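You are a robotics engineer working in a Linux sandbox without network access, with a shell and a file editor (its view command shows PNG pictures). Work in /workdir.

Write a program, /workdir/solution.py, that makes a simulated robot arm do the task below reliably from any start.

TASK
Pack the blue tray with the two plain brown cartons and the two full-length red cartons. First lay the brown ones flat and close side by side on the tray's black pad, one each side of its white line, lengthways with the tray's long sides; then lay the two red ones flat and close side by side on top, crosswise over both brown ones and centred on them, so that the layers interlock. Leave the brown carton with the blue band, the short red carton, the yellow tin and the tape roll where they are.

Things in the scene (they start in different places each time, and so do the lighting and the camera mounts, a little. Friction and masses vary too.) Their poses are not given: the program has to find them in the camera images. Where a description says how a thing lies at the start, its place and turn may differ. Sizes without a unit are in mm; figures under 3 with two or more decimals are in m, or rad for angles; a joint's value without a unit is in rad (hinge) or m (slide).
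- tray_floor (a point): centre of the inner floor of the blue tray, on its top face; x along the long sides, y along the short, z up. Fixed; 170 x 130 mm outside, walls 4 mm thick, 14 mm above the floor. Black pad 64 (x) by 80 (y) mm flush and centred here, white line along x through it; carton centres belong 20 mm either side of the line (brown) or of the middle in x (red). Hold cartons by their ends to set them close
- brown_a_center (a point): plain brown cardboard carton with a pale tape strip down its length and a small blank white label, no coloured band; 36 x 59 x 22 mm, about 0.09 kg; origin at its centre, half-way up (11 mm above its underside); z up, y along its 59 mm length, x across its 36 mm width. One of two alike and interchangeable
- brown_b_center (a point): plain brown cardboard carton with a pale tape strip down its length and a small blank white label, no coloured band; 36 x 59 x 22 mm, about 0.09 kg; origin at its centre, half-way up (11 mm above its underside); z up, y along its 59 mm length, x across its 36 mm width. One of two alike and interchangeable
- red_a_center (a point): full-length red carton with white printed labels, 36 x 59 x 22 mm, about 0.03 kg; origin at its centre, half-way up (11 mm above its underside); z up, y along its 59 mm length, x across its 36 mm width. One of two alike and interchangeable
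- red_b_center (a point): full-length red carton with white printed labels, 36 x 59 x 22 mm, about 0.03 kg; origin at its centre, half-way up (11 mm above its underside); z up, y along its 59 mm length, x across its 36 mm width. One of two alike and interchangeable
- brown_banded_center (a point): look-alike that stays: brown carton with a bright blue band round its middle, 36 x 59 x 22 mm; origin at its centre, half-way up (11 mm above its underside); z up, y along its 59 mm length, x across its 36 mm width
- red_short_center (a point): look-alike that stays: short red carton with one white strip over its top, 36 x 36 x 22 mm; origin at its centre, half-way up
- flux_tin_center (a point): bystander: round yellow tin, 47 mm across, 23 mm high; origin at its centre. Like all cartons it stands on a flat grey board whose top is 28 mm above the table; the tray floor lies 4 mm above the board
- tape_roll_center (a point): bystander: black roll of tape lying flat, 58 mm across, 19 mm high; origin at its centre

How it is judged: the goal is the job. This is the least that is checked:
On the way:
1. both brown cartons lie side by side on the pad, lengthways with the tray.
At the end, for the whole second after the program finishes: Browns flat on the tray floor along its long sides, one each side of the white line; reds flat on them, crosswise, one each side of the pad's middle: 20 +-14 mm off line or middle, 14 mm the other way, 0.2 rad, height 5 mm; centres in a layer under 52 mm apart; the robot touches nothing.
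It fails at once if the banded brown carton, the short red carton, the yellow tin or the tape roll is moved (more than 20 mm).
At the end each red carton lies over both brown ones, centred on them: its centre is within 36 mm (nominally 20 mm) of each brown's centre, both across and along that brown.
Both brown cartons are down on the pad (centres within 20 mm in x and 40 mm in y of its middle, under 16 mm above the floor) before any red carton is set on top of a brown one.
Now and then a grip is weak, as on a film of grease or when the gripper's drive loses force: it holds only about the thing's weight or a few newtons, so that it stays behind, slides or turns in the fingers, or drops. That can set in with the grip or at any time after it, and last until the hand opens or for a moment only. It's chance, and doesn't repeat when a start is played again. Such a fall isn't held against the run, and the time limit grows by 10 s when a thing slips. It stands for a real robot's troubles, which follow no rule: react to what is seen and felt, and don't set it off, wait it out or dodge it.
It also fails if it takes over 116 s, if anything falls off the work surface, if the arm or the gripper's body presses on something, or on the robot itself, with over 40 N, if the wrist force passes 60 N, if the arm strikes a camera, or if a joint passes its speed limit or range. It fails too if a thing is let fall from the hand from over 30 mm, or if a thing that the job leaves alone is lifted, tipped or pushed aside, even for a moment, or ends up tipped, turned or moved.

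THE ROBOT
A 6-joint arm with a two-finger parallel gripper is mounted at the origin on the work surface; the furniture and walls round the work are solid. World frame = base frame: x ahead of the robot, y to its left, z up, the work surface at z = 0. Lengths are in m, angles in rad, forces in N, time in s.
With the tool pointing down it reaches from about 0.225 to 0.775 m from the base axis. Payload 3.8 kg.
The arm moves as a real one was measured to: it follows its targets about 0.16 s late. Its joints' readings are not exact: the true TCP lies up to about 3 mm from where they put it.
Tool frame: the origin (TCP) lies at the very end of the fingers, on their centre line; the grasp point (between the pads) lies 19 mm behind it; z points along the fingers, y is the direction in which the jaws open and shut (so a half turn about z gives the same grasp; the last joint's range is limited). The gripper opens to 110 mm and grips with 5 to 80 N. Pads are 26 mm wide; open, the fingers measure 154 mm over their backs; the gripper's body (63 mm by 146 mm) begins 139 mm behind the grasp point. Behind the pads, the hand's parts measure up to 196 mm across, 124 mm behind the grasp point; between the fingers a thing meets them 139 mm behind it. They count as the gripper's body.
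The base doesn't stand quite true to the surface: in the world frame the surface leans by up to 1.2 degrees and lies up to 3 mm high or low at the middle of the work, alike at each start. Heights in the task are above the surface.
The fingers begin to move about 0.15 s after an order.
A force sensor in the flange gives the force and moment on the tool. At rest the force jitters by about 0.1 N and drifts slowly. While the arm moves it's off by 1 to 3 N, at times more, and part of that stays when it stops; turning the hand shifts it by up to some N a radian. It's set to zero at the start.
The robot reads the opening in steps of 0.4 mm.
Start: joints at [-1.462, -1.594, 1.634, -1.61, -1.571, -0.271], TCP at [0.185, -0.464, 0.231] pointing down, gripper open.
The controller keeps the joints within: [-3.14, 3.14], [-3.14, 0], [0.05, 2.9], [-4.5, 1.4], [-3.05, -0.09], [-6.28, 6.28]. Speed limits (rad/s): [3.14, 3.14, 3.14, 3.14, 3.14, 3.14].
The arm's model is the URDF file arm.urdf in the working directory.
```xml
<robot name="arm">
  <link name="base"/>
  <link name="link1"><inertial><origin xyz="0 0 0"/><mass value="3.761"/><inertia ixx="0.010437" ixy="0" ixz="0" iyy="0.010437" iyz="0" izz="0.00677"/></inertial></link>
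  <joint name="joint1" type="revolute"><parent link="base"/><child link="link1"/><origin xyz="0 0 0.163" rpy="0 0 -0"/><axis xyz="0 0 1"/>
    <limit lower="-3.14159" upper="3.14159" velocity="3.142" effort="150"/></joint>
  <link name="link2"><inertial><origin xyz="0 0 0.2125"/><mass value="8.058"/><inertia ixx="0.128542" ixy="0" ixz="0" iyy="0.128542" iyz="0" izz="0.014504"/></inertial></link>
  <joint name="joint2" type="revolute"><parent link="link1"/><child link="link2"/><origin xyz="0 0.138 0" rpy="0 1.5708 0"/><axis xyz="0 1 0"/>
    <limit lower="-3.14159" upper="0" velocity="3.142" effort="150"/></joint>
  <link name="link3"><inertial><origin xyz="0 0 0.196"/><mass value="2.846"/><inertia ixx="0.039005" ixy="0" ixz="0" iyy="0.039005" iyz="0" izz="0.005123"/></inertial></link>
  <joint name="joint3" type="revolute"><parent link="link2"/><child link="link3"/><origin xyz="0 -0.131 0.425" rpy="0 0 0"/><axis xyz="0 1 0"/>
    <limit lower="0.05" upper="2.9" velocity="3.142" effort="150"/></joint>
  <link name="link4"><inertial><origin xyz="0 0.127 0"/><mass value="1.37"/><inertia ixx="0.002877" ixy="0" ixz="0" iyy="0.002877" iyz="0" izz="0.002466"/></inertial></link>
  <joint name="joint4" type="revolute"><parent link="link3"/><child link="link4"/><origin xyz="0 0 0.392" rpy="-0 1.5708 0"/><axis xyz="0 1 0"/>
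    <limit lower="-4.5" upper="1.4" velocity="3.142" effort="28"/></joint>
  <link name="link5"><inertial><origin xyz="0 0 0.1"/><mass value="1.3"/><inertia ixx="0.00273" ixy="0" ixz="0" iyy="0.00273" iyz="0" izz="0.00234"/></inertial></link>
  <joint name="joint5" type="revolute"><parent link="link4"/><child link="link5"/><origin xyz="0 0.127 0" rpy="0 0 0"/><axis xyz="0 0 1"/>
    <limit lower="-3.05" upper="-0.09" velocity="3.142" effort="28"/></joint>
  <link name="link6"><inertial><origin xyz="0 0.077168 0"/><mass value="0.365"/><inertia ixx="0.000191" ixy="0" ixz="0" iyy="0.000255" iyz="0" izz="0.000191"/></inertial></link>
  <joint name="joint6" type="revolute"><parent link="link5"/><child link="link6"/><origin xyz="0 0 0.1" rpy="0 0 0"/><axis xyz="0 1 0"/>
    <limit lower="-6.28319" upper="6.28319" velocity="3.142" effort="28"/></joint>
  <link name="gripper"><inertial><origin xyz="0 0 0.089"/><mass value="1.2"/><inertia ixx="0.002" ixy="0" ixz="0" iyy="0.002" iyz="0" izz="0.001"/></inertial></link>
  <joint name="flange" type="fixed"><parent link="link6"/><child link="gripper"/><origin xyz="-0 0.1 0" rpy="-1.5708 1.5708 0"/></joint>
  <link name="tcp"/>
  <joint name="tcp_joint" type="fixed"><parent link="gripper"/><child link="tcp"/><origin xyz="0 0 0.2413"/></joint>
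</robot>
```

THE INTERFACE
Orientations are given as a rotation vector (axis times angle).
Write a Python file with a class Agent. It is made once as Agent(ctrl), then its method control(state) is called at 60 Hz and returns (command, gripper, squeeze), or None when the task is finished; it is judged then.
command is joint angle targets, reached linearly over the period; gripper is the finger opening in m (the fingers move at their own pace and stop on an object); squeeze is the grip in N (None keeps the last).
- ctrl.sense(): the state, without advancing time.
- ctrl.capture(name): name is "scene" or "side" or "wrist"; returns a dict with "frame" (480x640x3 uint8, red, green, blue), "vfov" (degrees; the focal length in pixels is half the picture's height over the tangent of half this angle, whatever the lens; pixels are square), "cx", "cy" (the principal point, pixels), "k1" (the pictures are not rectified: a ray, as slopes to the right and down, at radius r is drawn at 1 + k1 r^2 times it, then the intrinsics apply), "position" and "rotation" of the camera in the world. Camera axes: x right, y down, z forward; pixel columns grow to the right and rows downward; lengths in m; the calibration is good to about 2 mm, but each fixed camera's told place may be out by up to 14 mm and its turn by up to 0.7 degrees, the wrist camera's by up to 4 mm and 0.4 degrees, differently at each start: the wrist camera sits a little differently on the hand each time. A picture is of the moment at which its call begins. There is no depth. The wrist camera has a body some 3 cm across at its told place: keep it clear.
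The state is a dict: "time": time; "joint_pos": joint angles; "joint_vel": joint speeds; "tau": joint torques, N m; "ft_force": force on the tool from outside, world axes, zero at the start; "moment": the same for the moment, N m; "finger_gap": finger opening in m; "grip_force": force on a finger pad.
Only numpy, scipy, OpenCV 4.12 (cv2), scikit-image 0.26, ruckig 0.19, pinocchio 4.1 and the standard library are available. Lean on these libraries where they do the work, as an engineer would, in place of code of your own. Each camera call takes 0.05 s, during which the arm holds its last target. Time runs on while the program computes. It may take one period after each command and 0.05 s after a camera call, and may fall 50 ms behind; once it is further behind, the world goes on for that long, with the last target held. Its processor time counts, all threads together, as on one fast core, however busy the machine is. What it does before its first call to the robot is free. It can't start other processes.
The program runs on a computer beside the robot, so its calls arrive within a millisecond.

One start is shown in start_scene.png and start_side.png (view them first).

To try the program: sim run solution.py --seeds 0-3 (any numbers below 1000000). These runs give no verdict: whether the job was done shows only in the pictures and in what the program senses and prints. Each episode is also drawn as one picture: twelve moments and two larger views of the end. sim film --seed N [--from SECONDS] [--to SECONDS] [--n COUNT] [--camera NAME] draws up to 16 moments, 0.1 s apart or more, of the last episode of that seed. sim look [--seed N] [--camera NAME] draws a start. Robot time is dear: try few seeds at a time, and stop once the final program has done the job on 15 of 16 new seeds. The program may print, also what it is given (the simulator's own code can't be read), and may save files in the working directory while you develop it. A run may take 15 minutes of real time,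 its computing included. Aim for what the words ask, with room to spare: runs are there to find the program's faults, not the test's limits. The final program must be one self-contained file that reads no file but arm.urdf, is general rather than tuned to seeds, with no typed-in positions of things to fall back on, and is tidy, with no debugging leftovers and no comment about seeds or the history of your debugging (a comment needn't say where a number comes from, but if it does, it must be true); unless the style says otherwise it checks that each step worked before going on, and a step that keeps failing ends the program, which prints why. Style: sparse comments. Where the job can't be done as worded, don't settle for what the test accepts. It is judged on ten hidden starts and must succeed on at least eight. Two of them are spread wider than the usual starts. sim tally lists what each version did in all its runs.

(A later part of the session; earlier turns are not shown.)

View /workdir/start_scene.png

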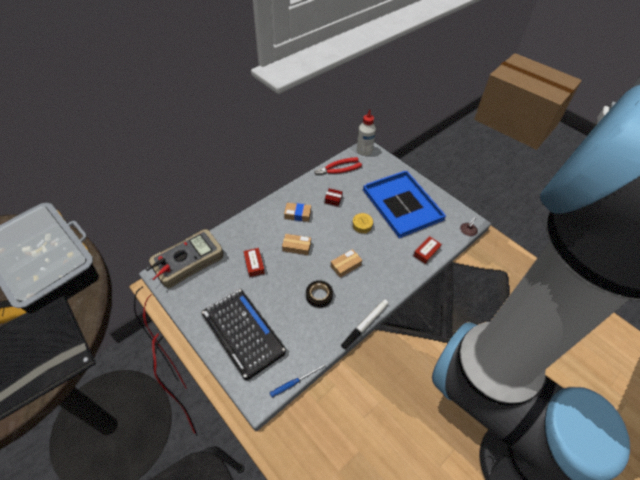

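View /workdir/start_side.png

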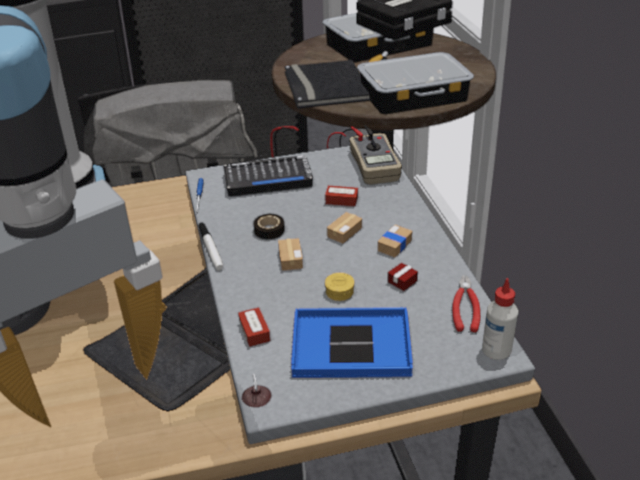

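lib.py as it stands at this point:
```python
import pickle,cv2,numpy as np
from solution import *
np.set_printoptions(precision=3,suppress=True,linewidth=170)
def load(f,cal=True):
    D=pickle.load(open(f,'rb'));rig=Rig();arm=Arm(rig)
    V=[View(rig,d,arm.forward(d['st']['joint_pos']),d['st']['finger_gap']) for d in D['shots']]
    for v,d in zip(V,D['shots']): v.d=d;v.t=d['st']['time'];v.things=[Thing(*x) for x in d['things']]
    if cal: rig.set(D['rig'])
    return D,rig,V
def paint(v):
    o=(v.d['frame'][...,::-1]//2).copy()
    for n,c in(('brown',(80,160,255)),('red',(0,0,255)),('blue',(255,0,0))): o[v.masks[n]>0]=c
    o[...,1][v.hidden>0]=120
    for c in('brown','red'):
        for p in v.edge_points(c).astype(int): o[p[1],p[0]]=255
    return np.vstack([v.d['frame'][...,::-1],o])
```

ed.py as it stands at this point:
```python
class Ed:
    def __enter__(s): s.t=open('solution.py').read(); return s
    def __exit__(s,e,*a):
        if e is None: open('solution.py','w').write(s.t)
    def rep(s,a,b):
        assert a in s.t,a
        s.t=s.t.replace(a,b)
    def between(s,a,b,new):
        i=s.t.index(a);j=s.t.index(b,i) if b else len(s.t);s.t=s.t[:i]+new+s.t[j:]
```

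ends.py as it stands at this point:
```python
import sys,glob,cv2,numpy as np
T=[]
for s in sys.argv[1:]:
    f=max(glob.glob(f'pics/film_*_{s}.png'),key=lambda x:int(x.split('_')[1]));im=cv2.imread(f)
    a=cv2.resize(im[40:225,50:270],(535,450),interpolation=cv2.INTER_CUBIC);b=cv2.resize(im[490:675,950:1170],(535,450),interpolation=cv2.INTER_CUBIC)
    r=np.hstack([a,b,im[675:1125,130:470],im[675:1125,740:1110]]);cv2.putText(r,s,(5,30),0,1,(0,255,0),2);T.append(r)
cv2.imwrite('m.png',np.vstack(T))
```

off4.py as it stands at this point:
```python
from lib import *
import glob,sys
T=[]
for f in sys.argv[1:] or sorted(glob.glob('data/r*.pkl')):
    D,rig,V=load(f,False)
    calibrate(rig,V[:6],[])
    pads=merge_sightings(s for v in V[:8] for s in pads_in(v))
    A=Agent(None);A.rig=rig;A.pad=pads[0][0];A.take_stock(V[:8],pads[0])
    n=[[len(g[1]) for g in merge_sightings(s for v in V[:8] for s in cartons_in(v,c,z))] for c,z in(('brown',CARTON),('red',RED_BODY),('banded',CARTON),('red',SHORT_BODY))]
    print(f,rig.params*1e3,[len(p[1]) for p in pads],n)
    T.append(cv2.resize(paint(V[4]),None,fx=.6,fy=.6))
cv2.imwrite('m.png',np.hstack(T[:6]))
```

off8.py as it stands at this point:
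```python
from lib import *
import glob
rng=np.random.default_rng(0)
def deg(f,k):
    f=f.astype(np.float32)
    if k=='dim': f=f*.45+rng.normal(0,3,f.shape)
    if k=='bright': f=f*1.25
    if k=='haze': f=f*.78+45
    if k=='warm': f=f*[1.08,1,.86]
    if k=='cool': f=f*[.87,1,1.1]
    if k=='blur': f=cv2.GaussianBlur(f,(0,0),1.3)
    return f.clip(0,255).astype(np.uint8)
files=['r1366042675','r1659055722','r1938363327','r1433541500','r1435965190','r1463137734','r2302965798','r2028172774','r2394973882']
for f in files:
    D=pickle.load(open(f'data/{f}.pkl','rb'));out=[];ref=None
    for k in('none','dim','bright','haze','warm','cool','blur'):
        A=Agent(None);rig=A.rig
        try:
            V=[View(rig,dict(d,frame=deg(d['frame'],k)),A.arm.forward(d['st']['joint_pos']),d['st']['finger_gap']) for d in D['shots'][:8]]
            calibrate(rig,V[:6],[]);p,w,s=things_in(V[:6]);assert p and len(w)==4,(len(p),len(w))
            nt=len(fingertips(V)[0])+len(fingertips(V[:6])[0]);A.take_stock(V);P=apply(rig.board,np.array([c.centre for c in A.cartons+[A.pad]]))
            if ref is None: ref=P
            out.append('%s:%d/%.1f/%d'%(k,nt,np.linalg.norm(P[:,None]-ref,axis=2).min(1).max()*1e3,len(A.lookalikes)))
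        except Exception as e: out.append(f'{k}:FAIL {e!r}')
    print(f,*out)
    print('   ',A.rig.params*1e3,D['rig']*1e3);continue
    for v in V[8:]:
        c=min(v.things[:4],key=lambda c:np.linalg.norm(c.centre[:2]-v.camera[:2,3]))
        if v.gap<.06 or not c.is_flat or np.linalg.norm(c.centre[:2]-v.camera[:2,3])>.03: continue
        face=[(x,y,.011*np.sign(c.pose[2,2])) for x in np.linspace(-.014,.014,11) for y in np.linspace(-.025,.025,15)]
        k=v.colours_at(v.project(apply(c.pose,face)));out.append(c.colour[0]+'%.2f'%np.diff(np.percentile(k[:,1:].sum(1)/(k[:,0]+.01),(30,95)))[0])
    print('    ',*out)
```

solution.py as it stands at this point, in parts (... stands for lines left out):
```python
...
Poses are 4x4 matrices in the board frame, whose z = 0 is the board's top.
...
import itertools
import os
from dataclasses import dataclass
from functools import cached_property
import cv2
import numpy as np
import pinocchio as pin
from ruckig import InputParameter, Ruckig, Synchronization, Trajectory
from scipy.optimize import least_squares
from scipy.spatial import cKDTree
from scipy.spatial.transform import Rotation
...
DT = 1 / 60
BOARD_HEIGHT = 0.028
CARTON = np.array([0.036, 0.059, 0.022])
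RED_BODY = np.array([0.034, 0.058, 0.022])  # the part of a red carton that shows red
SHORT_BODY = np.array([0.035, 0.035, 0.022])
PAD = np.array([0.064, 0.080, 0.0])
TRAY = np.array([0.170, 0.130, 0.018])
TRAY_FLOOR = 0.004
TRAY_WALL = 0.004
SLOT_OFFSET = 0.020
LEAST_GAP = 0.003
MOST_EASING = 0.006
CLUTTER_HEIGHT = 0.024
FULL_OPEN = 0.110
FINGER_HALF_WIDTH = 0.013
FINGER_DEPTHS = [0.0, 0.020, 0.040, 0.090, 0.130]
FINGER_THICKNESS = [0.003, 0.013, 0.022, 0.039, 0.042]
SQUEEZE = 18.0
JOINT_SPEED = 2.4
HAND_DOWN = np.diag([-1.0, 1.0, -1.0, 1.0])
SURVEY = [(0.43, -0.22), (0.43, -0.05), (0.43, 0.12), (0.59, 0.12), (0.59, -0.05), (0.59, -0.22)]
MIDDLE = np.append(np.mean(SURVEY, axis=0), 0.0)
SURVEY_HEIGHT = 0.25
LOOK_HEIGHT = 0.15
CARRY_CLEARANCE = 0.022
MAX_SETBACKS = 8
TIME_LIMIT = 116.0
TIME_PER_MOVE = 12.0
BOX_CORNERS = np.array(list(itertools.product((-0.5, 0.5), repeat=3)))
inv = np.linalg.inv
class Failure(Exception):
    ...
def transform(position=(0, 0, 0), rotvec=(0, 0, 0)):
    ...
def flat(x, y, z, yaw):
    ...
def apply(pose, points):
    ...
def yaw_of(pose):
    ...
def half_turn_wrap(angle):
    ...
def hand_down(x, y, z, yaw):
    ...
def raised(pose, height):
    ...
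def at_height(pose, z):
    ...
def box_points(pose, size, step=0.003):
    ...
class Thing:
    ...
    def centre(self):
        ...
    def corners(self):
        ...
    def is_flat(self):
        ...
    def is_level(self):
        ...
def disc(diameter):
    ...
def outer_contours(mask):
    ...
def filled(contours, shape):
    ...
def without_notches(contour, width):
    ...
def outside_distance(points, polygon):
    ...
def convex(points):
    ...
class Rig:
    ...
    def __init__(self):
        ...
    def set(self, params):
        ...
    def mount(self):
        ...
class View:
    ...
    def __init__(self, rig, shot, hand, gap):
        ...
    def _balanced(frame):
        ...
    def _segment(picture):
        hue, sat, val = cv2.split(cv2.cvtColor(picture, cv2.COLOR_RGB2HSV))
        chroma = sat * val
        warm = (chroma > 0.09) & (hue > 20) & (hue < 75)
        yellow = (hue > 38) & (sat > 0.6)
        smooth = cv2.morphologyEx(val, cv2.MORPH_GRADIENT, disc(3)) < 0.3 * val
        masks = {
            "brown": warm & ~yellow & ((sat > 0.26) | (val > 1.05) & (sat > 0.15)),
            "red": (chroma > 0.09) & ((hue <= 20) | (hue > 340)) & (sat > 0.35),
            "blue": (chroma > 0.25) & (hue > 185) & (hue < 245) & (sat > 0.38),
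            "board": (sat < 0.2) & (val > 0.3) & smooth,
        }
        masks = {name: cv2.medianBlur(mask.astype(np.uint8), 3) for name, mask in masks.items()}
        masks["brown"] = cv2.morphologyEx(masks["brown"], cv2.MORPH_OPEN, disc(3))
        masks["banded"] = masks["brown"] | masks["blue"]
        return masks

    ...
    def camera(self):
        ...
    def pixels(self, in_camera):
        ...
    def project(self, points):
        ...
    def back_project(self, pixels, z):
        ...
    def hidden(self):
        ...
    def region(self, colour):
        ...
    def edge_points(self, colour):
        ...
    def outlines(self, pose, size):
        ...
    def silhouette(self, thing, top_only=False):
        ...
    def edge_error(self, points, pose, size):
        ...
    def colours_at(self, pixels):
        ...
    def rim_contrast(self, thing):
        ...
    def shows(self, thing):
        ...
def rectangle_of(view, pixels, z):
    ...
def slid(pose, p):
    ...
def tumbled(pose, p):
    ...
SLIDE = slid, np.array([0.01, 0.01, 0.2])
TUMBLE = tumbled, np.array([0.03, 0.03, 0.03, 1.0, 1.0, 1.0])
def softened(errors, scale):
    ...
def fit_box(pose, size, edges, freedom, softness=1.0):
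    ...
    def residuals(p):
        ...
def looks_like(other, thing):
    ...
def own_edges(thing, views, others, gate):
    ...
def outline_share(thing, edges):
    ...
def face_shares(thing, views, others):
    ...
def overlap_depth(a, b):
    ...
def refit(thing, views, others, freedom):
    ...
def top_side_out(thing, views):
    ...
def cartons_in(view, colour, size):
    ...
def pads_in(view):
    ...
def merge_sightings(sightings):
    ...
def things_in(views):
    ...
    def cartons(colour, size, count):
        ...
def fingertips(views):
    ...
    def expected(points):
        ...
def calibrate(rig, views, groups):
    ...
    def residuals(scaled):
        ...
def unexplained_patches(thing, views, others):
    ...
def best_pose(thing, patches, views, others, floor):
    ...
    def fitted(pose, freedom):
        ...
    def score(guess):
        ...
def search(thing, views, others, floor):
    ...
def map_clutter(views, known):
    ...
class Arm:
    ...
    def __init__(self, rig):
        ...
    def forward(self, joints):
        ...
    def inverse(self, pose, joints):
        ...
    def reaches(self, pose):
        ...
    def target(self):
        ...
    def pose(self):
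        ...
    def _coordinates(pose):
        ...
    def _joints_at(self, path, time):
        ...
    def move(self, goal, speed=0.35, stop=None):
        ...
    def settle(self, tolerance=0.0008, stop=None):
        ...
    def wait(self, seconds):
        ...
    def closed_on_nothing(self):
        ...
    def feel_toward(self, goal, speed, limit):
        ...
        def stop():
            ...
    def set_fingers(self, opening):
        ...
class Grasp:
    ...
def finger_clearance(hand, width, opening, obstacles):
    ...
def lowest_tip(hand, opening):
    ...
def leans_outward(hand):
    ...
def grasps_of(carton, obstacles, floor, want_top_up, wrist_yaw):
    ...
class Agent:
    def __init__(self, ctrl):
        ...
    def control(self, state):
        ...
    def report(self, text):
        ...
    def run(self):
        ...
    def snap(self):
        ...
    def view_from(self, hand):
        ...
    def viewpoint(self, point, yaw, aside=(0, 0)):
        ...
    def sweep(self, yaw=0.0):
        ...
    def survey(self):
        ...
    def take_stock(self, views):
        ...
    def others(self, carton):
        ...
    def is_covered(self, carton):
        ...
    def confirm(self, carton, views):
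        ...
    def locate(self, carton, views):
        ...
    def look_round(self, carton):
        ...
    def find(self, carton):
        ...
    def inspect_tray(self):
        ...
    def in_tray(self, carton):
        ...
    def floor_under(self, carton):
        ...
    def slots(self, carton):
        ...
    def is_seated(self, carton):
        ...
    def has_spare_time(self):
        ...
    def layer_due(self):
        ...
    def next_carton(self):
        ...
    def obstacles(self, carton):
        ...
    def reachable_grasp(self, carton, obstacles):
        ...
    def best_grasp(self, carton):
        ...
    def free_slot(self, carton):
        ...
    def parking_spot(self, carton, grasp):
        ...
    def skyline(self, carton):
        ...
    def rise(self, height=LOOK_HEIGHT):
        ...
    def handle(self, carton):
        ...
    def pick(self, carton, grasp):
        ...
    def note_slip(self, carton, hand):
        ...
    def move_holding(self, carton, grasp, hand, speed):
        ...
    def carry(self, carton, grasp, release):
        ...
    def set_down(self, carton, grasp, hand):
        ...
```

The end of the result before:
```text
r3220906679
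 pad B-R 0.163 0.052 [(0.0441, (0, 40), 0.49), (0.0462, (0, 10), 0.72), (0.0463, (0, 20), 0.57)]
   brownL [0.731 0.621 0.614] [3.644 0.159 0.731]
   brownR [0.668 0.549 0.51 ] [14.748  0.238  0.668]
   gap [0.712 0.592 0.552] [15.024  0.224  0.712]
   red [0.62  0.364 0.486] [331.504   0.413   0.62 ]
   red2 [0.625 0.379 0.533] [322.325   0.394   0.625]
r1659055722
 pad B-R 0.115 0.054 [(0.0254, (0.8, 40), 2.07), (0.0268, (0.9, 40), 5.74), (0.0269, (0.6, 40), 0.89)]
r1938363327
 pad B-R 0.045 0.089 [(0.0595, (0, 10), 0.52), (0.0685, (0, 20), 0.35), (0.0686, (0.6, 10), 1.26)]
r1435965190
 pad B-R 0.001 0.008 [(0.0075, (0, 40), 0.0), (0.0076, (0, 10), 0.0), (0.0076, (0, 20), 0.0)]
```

```bash
cd /workdir; cat > off9.py <<'E'
from lib import *
import glob,sys
out={}
for f in sorted(glob.glob('data/r*.pkl')):
    D,rig,V=load(f)
    if abs(D['rig'][2])>.01: continue
    pad=Thing('pad',PAD,D['pad'])
    for v in V[8:]:
        if v.gap<.06: continue
        for i,c in enumerate(v.things[:4]):
            r=inv(pad.pose)@c.pose
            if not(c.is_flat and v.shows(c) and abs(np.hypot(*r[:2,3])-.02)<.002): continue
            o=[t for t in v.things if t is not c];g=refit(c,[v],o,SLIDE)
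            out[f[5:-4],round(v.t,1),i,c.colour]=np.array([outline_share(g,own_edges(g,[v],o,12)),*face_shares(g,[v],o),np.linalg.norm(g.centre-c.centre)*1e3])
pickle.dump(out,open(sys.argv[1],'wb'))
E
python3 off9.py a.pk; python3 - <<'E'
from ed import Ed
with Ed() as e:
    e.between('        masks = {\n','        masks = {name','''        blue = (chroma > 0.25) & (hue > 185) & (hue < 245) & (sat > 0.38)
        # The tray's blue glare turns shaded red purple and shaded brown nearly grey.
        r, g, b = cv2.split(picture)
        over_tray = filled(outer_contours(blue.astype(np.uint8)), blue.shape) > 0
        dull_brown = over_tray & (r > 0.55) & (r > b) & (r > 1.12 * g) & (g > 0.7 * r)
        masks = {
            "brown": warm & ~yellow & ((sat > 0.26) | (val > 1.05) & (sat > 0.15)) | dull_brown,
            "red": (chroma > 0.09) & ((hue <= 20) | (hue > 300)) & (sat > 0.33) & ~dull_brown,
            "blue": blue,
            "board": (sat < 0.2) & (val > 0.3) & smooth,
        }
''')
E
python3 off9.py b.pk; python3 - <<'E'
import pickle,numpy as np
np.set_printoptions(precision=2,suppress=True)
a,b=[pickle.load(open(x,'rb')) for x in('a.pk','b.pk')];print(len(a))
for k in a:
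    if np.abs(a[k]-b[k])[:3].max()>.05 or b[k][:2].min()<.7: print(k,a[k],b[k])
from lib import *
D,rig,V=load('data/r3220906679.pkl');T=[]
for v in V[-4:]+[v for v in load('data/r1659055722.pkl')[2] if v.t>46]:
    m=(v.project((D['pad'] if len(T)<4 else pickle.load(open('data/r1659055722.pkl','rb'))['pad'])[None,:3,3]+[0,0,.03])[0]-80).astype(int).clip(0,[480,320]);P=paint(v)
    T.append(cv2.resize(np.vstack([P[o+m[1]:o+m[1]+160,m[0]:m[0]+160] for o in(0,480)]),None,fx=2.4,fy=2.4,interpolation=0))
cv2.imwrite('m.png',np.hstack(T))
E
```

View /workdir/m.png

```text
258
('r1463137734', 57.5, 0, 'brown') [0.97 0.74 1.   0.05] [0.96 0.81 1.   0.31]
('r1938363327', 58.2, 3, 'red') [0.84 0.03 0.44 8.03] [0.84 0.03 0.46 8.54]
('r1938363327', 59.2, 3, 'red') [0.84 0.03 0.42 7.34] [0.83 0.04 0.42 7.44]
('r1938363327', 60.1, 3, 'red') [0.8  0.   0.35 6.22] [0.79 0.   0.35 6.26]
('r1938363327', 79.4, 0, 'brown') [0.89 0.72 1.   0.21] [0.95 0.75 1.   0.28]
('r2026233775', 65.7, 0, 'brown') [0.98 0.49 0.88 0.37] [0.99 0.49 0.88 0.36]
('r2026233775', 65.7, 1, 'brown') [1.   0.45 0.92 1.16] [1.   0.45 0.9  1.01]
('r2026233775', 67.6, 0, 'brown') [0.89 0.34 0.88 0.27] [0.89 0.35 0.92 0.27]
('r2026233775', 67.6, 1, 'brown') [0.94 0.52 0.85 0.14] [0.94 0.52 0.85 0.19]
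('r2028172774', 63.6, 0, 'brown') [1.   0.54 0.9  0.98] [1.   0.54 0.9  0.91]
('r2028172774', 63.6, 1, 'brown') [0.95 0.33 0.92 1.  ] [0.95 0.33 0.92 0.97]
('r2394973882', 53.1, 3, 'red') [0.   0.   0.24 0.47] [0.   0.   0.24 0.61]
('r2394973882', 54.2, 3, 'red') [0.   0.   0.35 0.  ] [0.   0.   0.35 0.  ]
('r2394973882', 55.1, 3, 'red') [0.   0.   0.29 0.89] [0.   0.   0.29 1.01]
('r2715494254', 52.6, 1, 'brown') [0.93 0.97 1.   0.98] [1.   0.98 1.   0.92]
('r2715494254', 72.2, 0, 'brown') [0.96 0.74 1.   0.25] [0.97 0.8  1.   0.33]
('r2715494254', 72.2, 1, 'brown') [0.97 0.71 1.   0.32] [0.98 0.76 1.   0.48]
('r2740427729', 96.9, 0, 'brown') [0.93 0.73 1.   0.25] [0.97 0.8  1.   0.35]
('r2745177433', 107.5, 1, 'brown') [0.94 0.72 1.   0.25] [0.99 0.77 1.   0.06]
('r2943420708', 66.8, 0, 'brown') [0.83 0.82 1.   0.49] [1.   0.97 1.   0.32]
('r2943420708', 66.8, 1, 'brown') [0.9  0.85 1.   0.69] [0.99 0.92 1.   0.51]
('r2943420708', 77.9, 0, 'brown') [0.94 0.82 1.   0.43] [1.   0.9  1.   0.26]
('r2943420708', 77.9, 1, 'brown') [0.95 0.68 1.   0.18] [0.98 0.76 1.   0.59]
('r3220906679', 42.3, 0, 'brown') [0.86 0.89 1.   0.34] [0.99 0.95 1.   1.06]
('r3220906679', 42.3, 1, 'brown') [0.8  0.82 0.97 0.63] [0.96 0.89 1.   1.3 ]
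('r3220906679', 53.7, 0, 'brown') [0.72 0.6  1.   0.39] [0.86 0.77 1.   0.52]
('r3220906679', 53.7, 1, 'brown') [0.8  0.67 0.94 0.23] [0.82 0.72 1.   0.26]
('r3220906679', 53.7, 2, 'red') [0.67 0.16 0.6  8.99] [1.   0.99 1.   0.21]
('r3220906679', 54.5, 0, 'brown') [0.77 0.55 0.94 0.61] [0.9  0.79 1.   0.18]
('r3220906679', 54.5, 1, 'brown') [0.   0.7  0.94 0.57] [0.   0.71 0.94 0.56]
('r3220906679', 55.5, 0, 'brown') [0.   0.65 0.93 0.21] [0.   0.72 1.   0.6 ]
('r3220906679', 55.5, 1, 'brown') [0.91 0.74 0.95 0.85] [0.97 0.79 0.95 0.63]
('r3220906679', 56.5, 0, 'brown') [0.59 0.39 0.5  2.03] [0.82 0.69 1.   0.6 ]
('r3220906679', 56.5, 1, 'brown') [0.7  0.13 1.   0.52] [0.8  0.67 1.   0.19]
('r3220906679', 56.5, 2, 'red') [0.8  0.29 1.   0.23] [1.   0.98 1.   0.82]
('r3220906679', 56.5, 3, 'red') [0.71 0.43 1.   0.26] [0.99 1.   1.   0.37]
```

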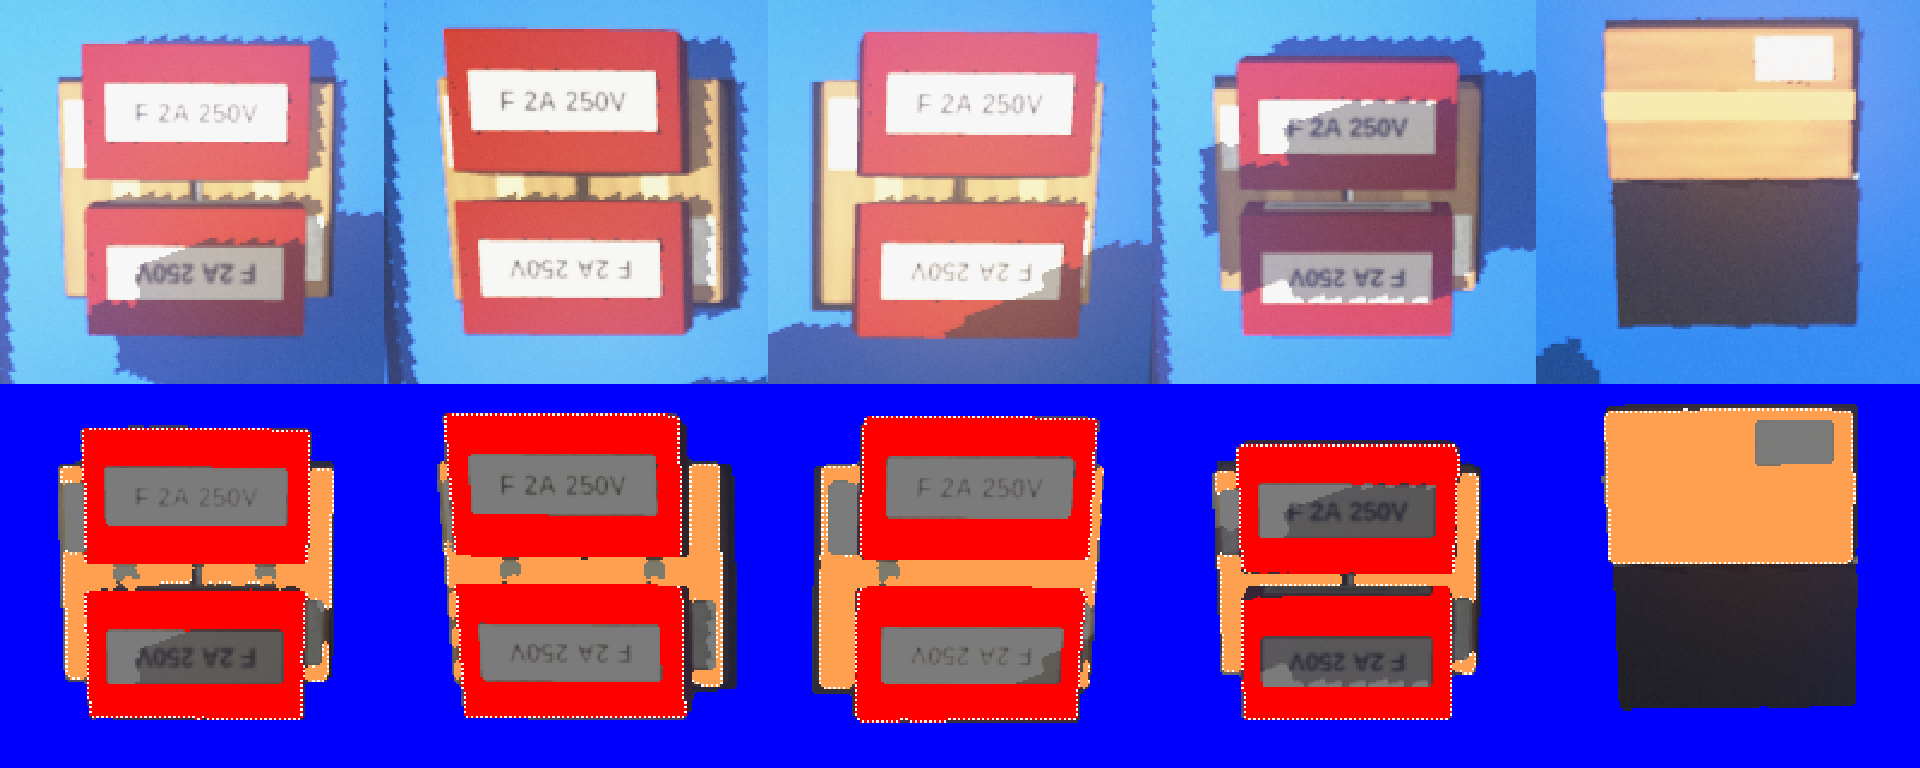

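```bash
cd /workdir; sed -i "s/^files=\[/files=['r3220906679','r2943420708',/; s/print('   ',A.rig.params\*1e3,D\['rig'\]\*1e3);//" off8.py; python3 off8.py; sed -i 's/-.14)<.004\]/-.14)<.004 or (v.gap>.1 and abs((inv(rig.board)@v.hand)[2,3]-.15)<.004 and 0)]/' off7.py; python3 off7.py data/r2026233775.pkl data/r2028172774.pkl data/r1659055722.pkl; md5sum solution.py; sim run solution.py --seeds 200-203; python3 ends.py 200 201 202 203
```

View /workdir/m.png

```text
r3220906679 none:8/0.0/2 dim:8/0.9/2 bright:8/0.8/2 haze:8/5.1/2 warm:8/0.6/2 cool:8/3.1/2 blur:8/3.4/2
r2943420708 none:8/0.0/2 dim:8/0.6/2 bright:8/0.8/1 haze:8/1.7/2 warm:8/0.1/2 cool:8/3.3/1 blur:8/1.8/2
r1366042675 none:8/0.0/2 dim:8/0.8/2 bright:8/0.8/2 haze:8/0.2/2 warm:8/0.1/2 cool:8/2.3/2 blur:8/1.1/2
r1659055722 none:8/0.0/2 dim:8/0.7/2 bright:8/0.3/2 haze:8/1.6/2 warm:6/1.1/2 cool:8/0.1/2 blur:8/2.1/2
r1938363327 none:8/0.0/2 dim:8/0.9/2 bright:8/0.4/2 haze:8/2.1/2 warm:8/0.5/2 cool:8/1.9/2 blur:8/1.9/2
r1433541500 none:8/0.0/2 dim:8/0.2/2 bright:8/1.2/2 haze:8/1.3/2 warm:8/0.1/2 cool:8/1.3/2 blur:8/0.6/2
r1435965190 none:8/0.0/2 dim:8/0.3/2 bright:8/0.1/2 haze:8/1.2/2 warm:8/0.0/2 cool:8/1.3/2 blur:8/2.2/2
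r1463137734 none:8/0.0/2 dim:8/0.2/2 bright:8/0.6/2 haze:8/1.4/2 warm:8/0.5/2 cool:8/0.2/2 blur:8/0.9/2
r2302965798 none:8/0.0/2 dim:8/0.9/2 bright:8/0.1/2 haze:8/1.1/2 warm:8/0.1/2 cool:8/2.2/2 blur:8/1.3/2
r2028172774 none:8/0.0/2 dim:8/0.2/2 bright:8/0.2/2 haze:8/1.1/2 warm:8/0.1/2 cool:8/0.6/2 blur:8/1.5/2
r2394973882 none:8/0.0/2 dim:8/0.2/2 bright:8/0.3/2 haze:8/1.1/2 warm:8/1.4/2 cool:8/0.2/2 blur:8/2.2/2
data/r2026233775.pkl
 34.6 brown [0.488 0.165 0.022] [-0.468 -0.011 -0.883] [np.float64(0.96)] 0.69s
 65.7 red [0.49  0.119 0.037] [0. 0. 1.] [np.float64(0.96)] 0.16s
data/r2028172774.pkl
 29.0 brown [ 0.53  -0.325  0.02 ] [ 0.478  0.02  -0.878] [np.float64(0.68)] 0.59s
 33.2 brown [ 0.53  -0.324  0.02 ] [ 0.46   0.016 -0.888] [np.float64(0.75)] 0.66s
 63.6 red [ 0.528 -0.278  0.037] [0. 0. 1.] [np.float64(0.97)] 0.17s
data/r1659055722.pkl
 18.8 brown [ 0.537 -0.203  0.025] [-0.524  0.161  0.837] [np.float64(0.71)] 0.74s
 42.7 brown [ 0.482 -0.174  0.011] [0. 0. 1.] [np.float64(0.98)] 0.14s
b8fdd0d54370642df666359ea022184f  solution.py
seed 200: ran (57.58 s, 0.89 s of it while the program computed)
  peaks (forces smoothed over 0.04 s; joint_speed as a share of its limit): {'wrist_N': 9.65, 'joint_speed': 0.61}
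  printed:
     21.0 s  brown carton set in the tray
     33.0 s  brown carton set in the tray
     43.5 s  red carton set in the tray
     55.1 s  red carton set in the tray
     56.2 s  all four cartons are seen in place
seed 201: ran (65.92 s, 1.03 s of it while the program computed)
  peaks (forces smoothed over 0.04 s; joint_speed as a share of its limit): {'wrist_N': 9.22, 'joint_speed': 0.51}
  printed:
     20.8 s  brown carton set in the tray
     32.5 s  brown carton set in the tray
     43.1 s  red carton set in the tray
     50.0 s  the red carton slipped out of the hand
     50.0 s  looking for a red carton
     63.4 s  red carton set in the tray
     64.6 s  all four cartons are seen in place
seed 202: ran (55.03 s, 0.77 s of it while the program computed)
  peaks (forces smoothed over 0.04 s; joint_speed as a share of its limit): {'wrist_N': 8.58, 'joint_speed': 0.56}
  printed:
     20.3 s  brown carton set in the tray
     31.1 s  brown carton set in the tray
     41.4 s  red carton set in the tray
     52.5 s  red carton set in the tray
     53.7 s  all four cartons are seen in place
seed 203: ran (55.84 s, 0.96 s of it while the program computed)
  peaks (forces smoothed over 0.04 s; joint_speed as a share of its limit): {'wrist_N': 9.27, 'joint_speed': 0.57}
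  printed:
     20.7 s  brown carton set in the tray
     31.5 s  brown carton set in the tray
     42.0 s  red carton set in the tray
     53.3 s  red carton set in the tray
     54.5 s  all four cartons are seen in place
seed 200 drawn, picture: /workdir/pics/film_39_200.png
seed 201 drawn, picture: /workdir/pics/film_39_201.png
seed 202 drawn, picture: /workdir/pics/film_39_202.png
seed 203 drawn, picture: /workdir/pics/film_39_203.png
4 run
```

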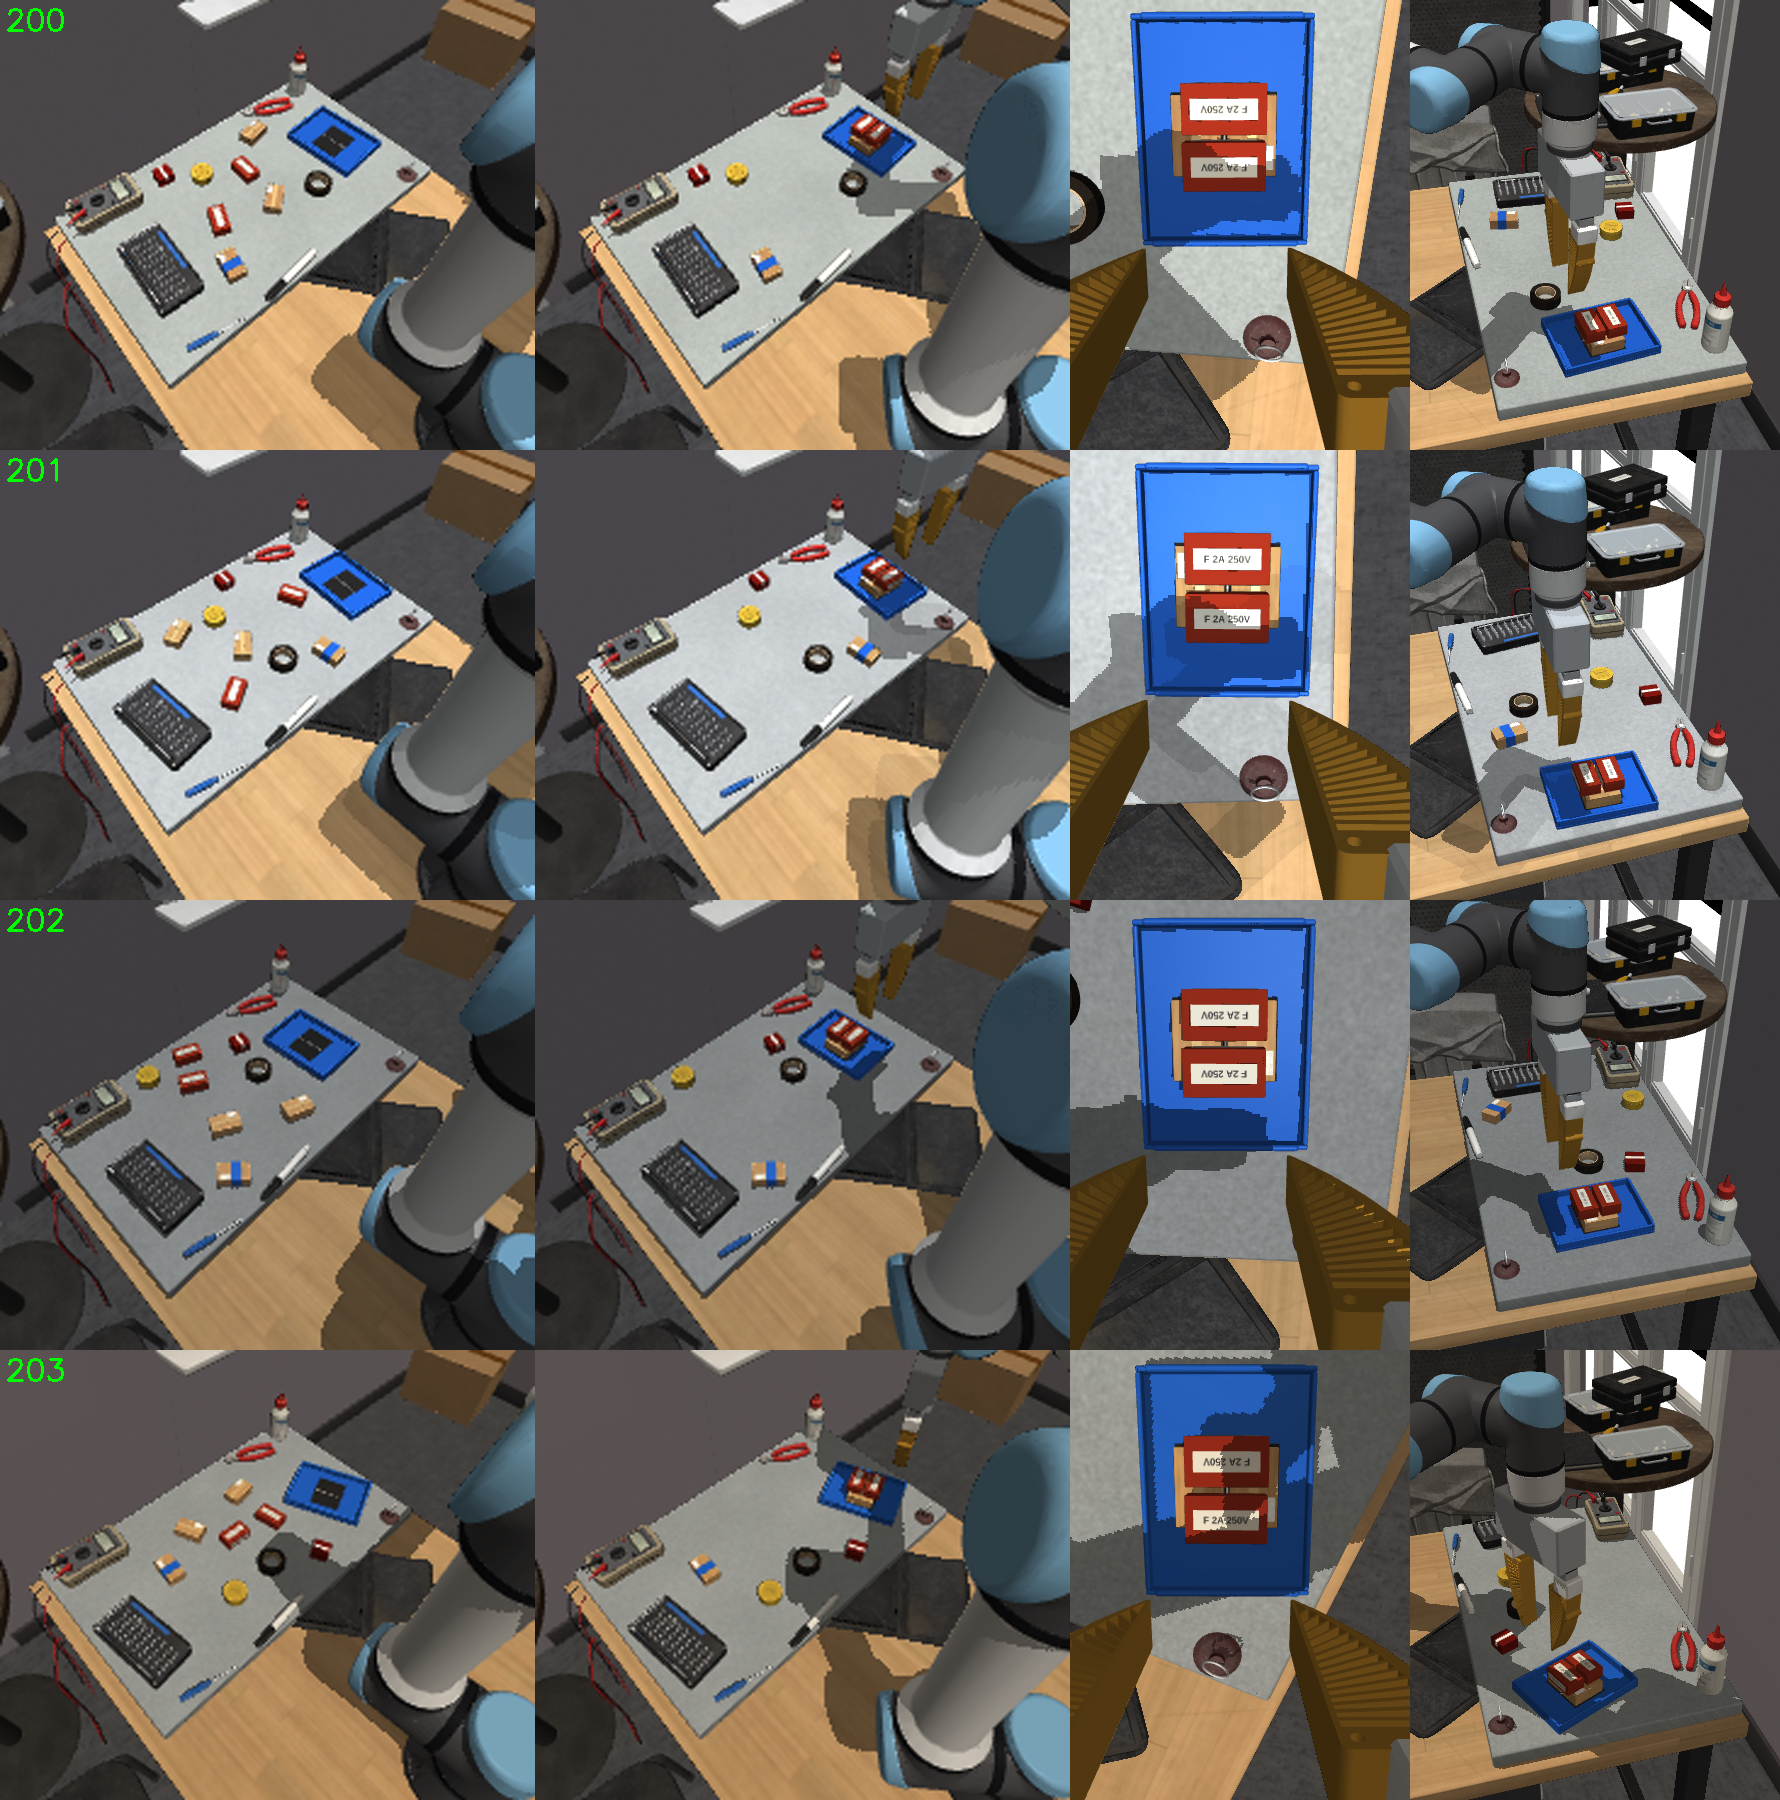

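```bash
cd /workdir; sim run solution.py --seeds 204-207; python3 ends.py 204 205 206 207
```

View /workdir/m.png

```text
seed 204: ran (76.27 s, 1.18 s of it while the program computed)
  peaks (forces smoothed over 0.04 s; joint_speed as a share of its limit): {'wrist_N': 10.4, 'joint_speed': 0.75}
  printed:
     21.3 s  brown carton set in the tray
     28.4 s  the brown carton slipped out of the hand
     28.4 s  looking for a brown carton
     41.1 s  brown carton laid aside
     51.8 s  brown carton set in the tray
     62.4 s  red carton set in the tray
     73.8 s  red carton set in the tray
     74.9 s  all four cartons are seen in place
seed 205: ran (67.56 s, 0.97 s of it while the program computed)
  peaks (forces smoothed over 0.04 s; joint_speed as a share of its limit): {'wrist_N': 11.33, 'joint_speed': 0.69}
  printed:
     20.2 s  brown carton set in the tray
     31.3 s  brown carton set in the tray
     41.9 s  red carton set in the tray
     53.9 s  red carton laid aside
     65.0 s  red carton set in the tray
     66.2 s  all four cartons are seen in place
seed 206: ran (54.58 s, 0.87 s of it while the program computed)
  peaks (forces smoothed over 0.04 s; joint_speed as a share of its limit): {'wrist_N': 8.07, 'joint_speed': 0.57}
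  printed:
     20.1 s  brown carton set in the tray
     30.1 s  brown carton set in the tray
     41.1 s  red carton set in the tray
     52.1 s  red carton set in the tray
     53.2 s  all four cartons are seen in place
seed 207: ran (54.84 s, 0.69 s of it while the program computed)
  peaks (forces smoothed over 0.04 s; joint_speed as a share of its limit): {'wrist_N': 10.03, 'joint_speed': 0.56}
  printed:
     20.7 s  brown carton set in the tray
     30.8 s  brown carton set in the tray
     40.8 s  red carton set in the tray
     52.4 s  red carton set in the tray
     53.5 s  all four cartons are seen in place
seed 204 drawn, picture: /workdir/pics/film_43_204.png
seed 205 drawn, picture: /workdir/pics/film_43_205.png
seed 206 drawn, picture: /workdir/pics/film_43_206.png
seed 207 drawn, picture: /workdir/pics/film_43_207.png
4 run
```

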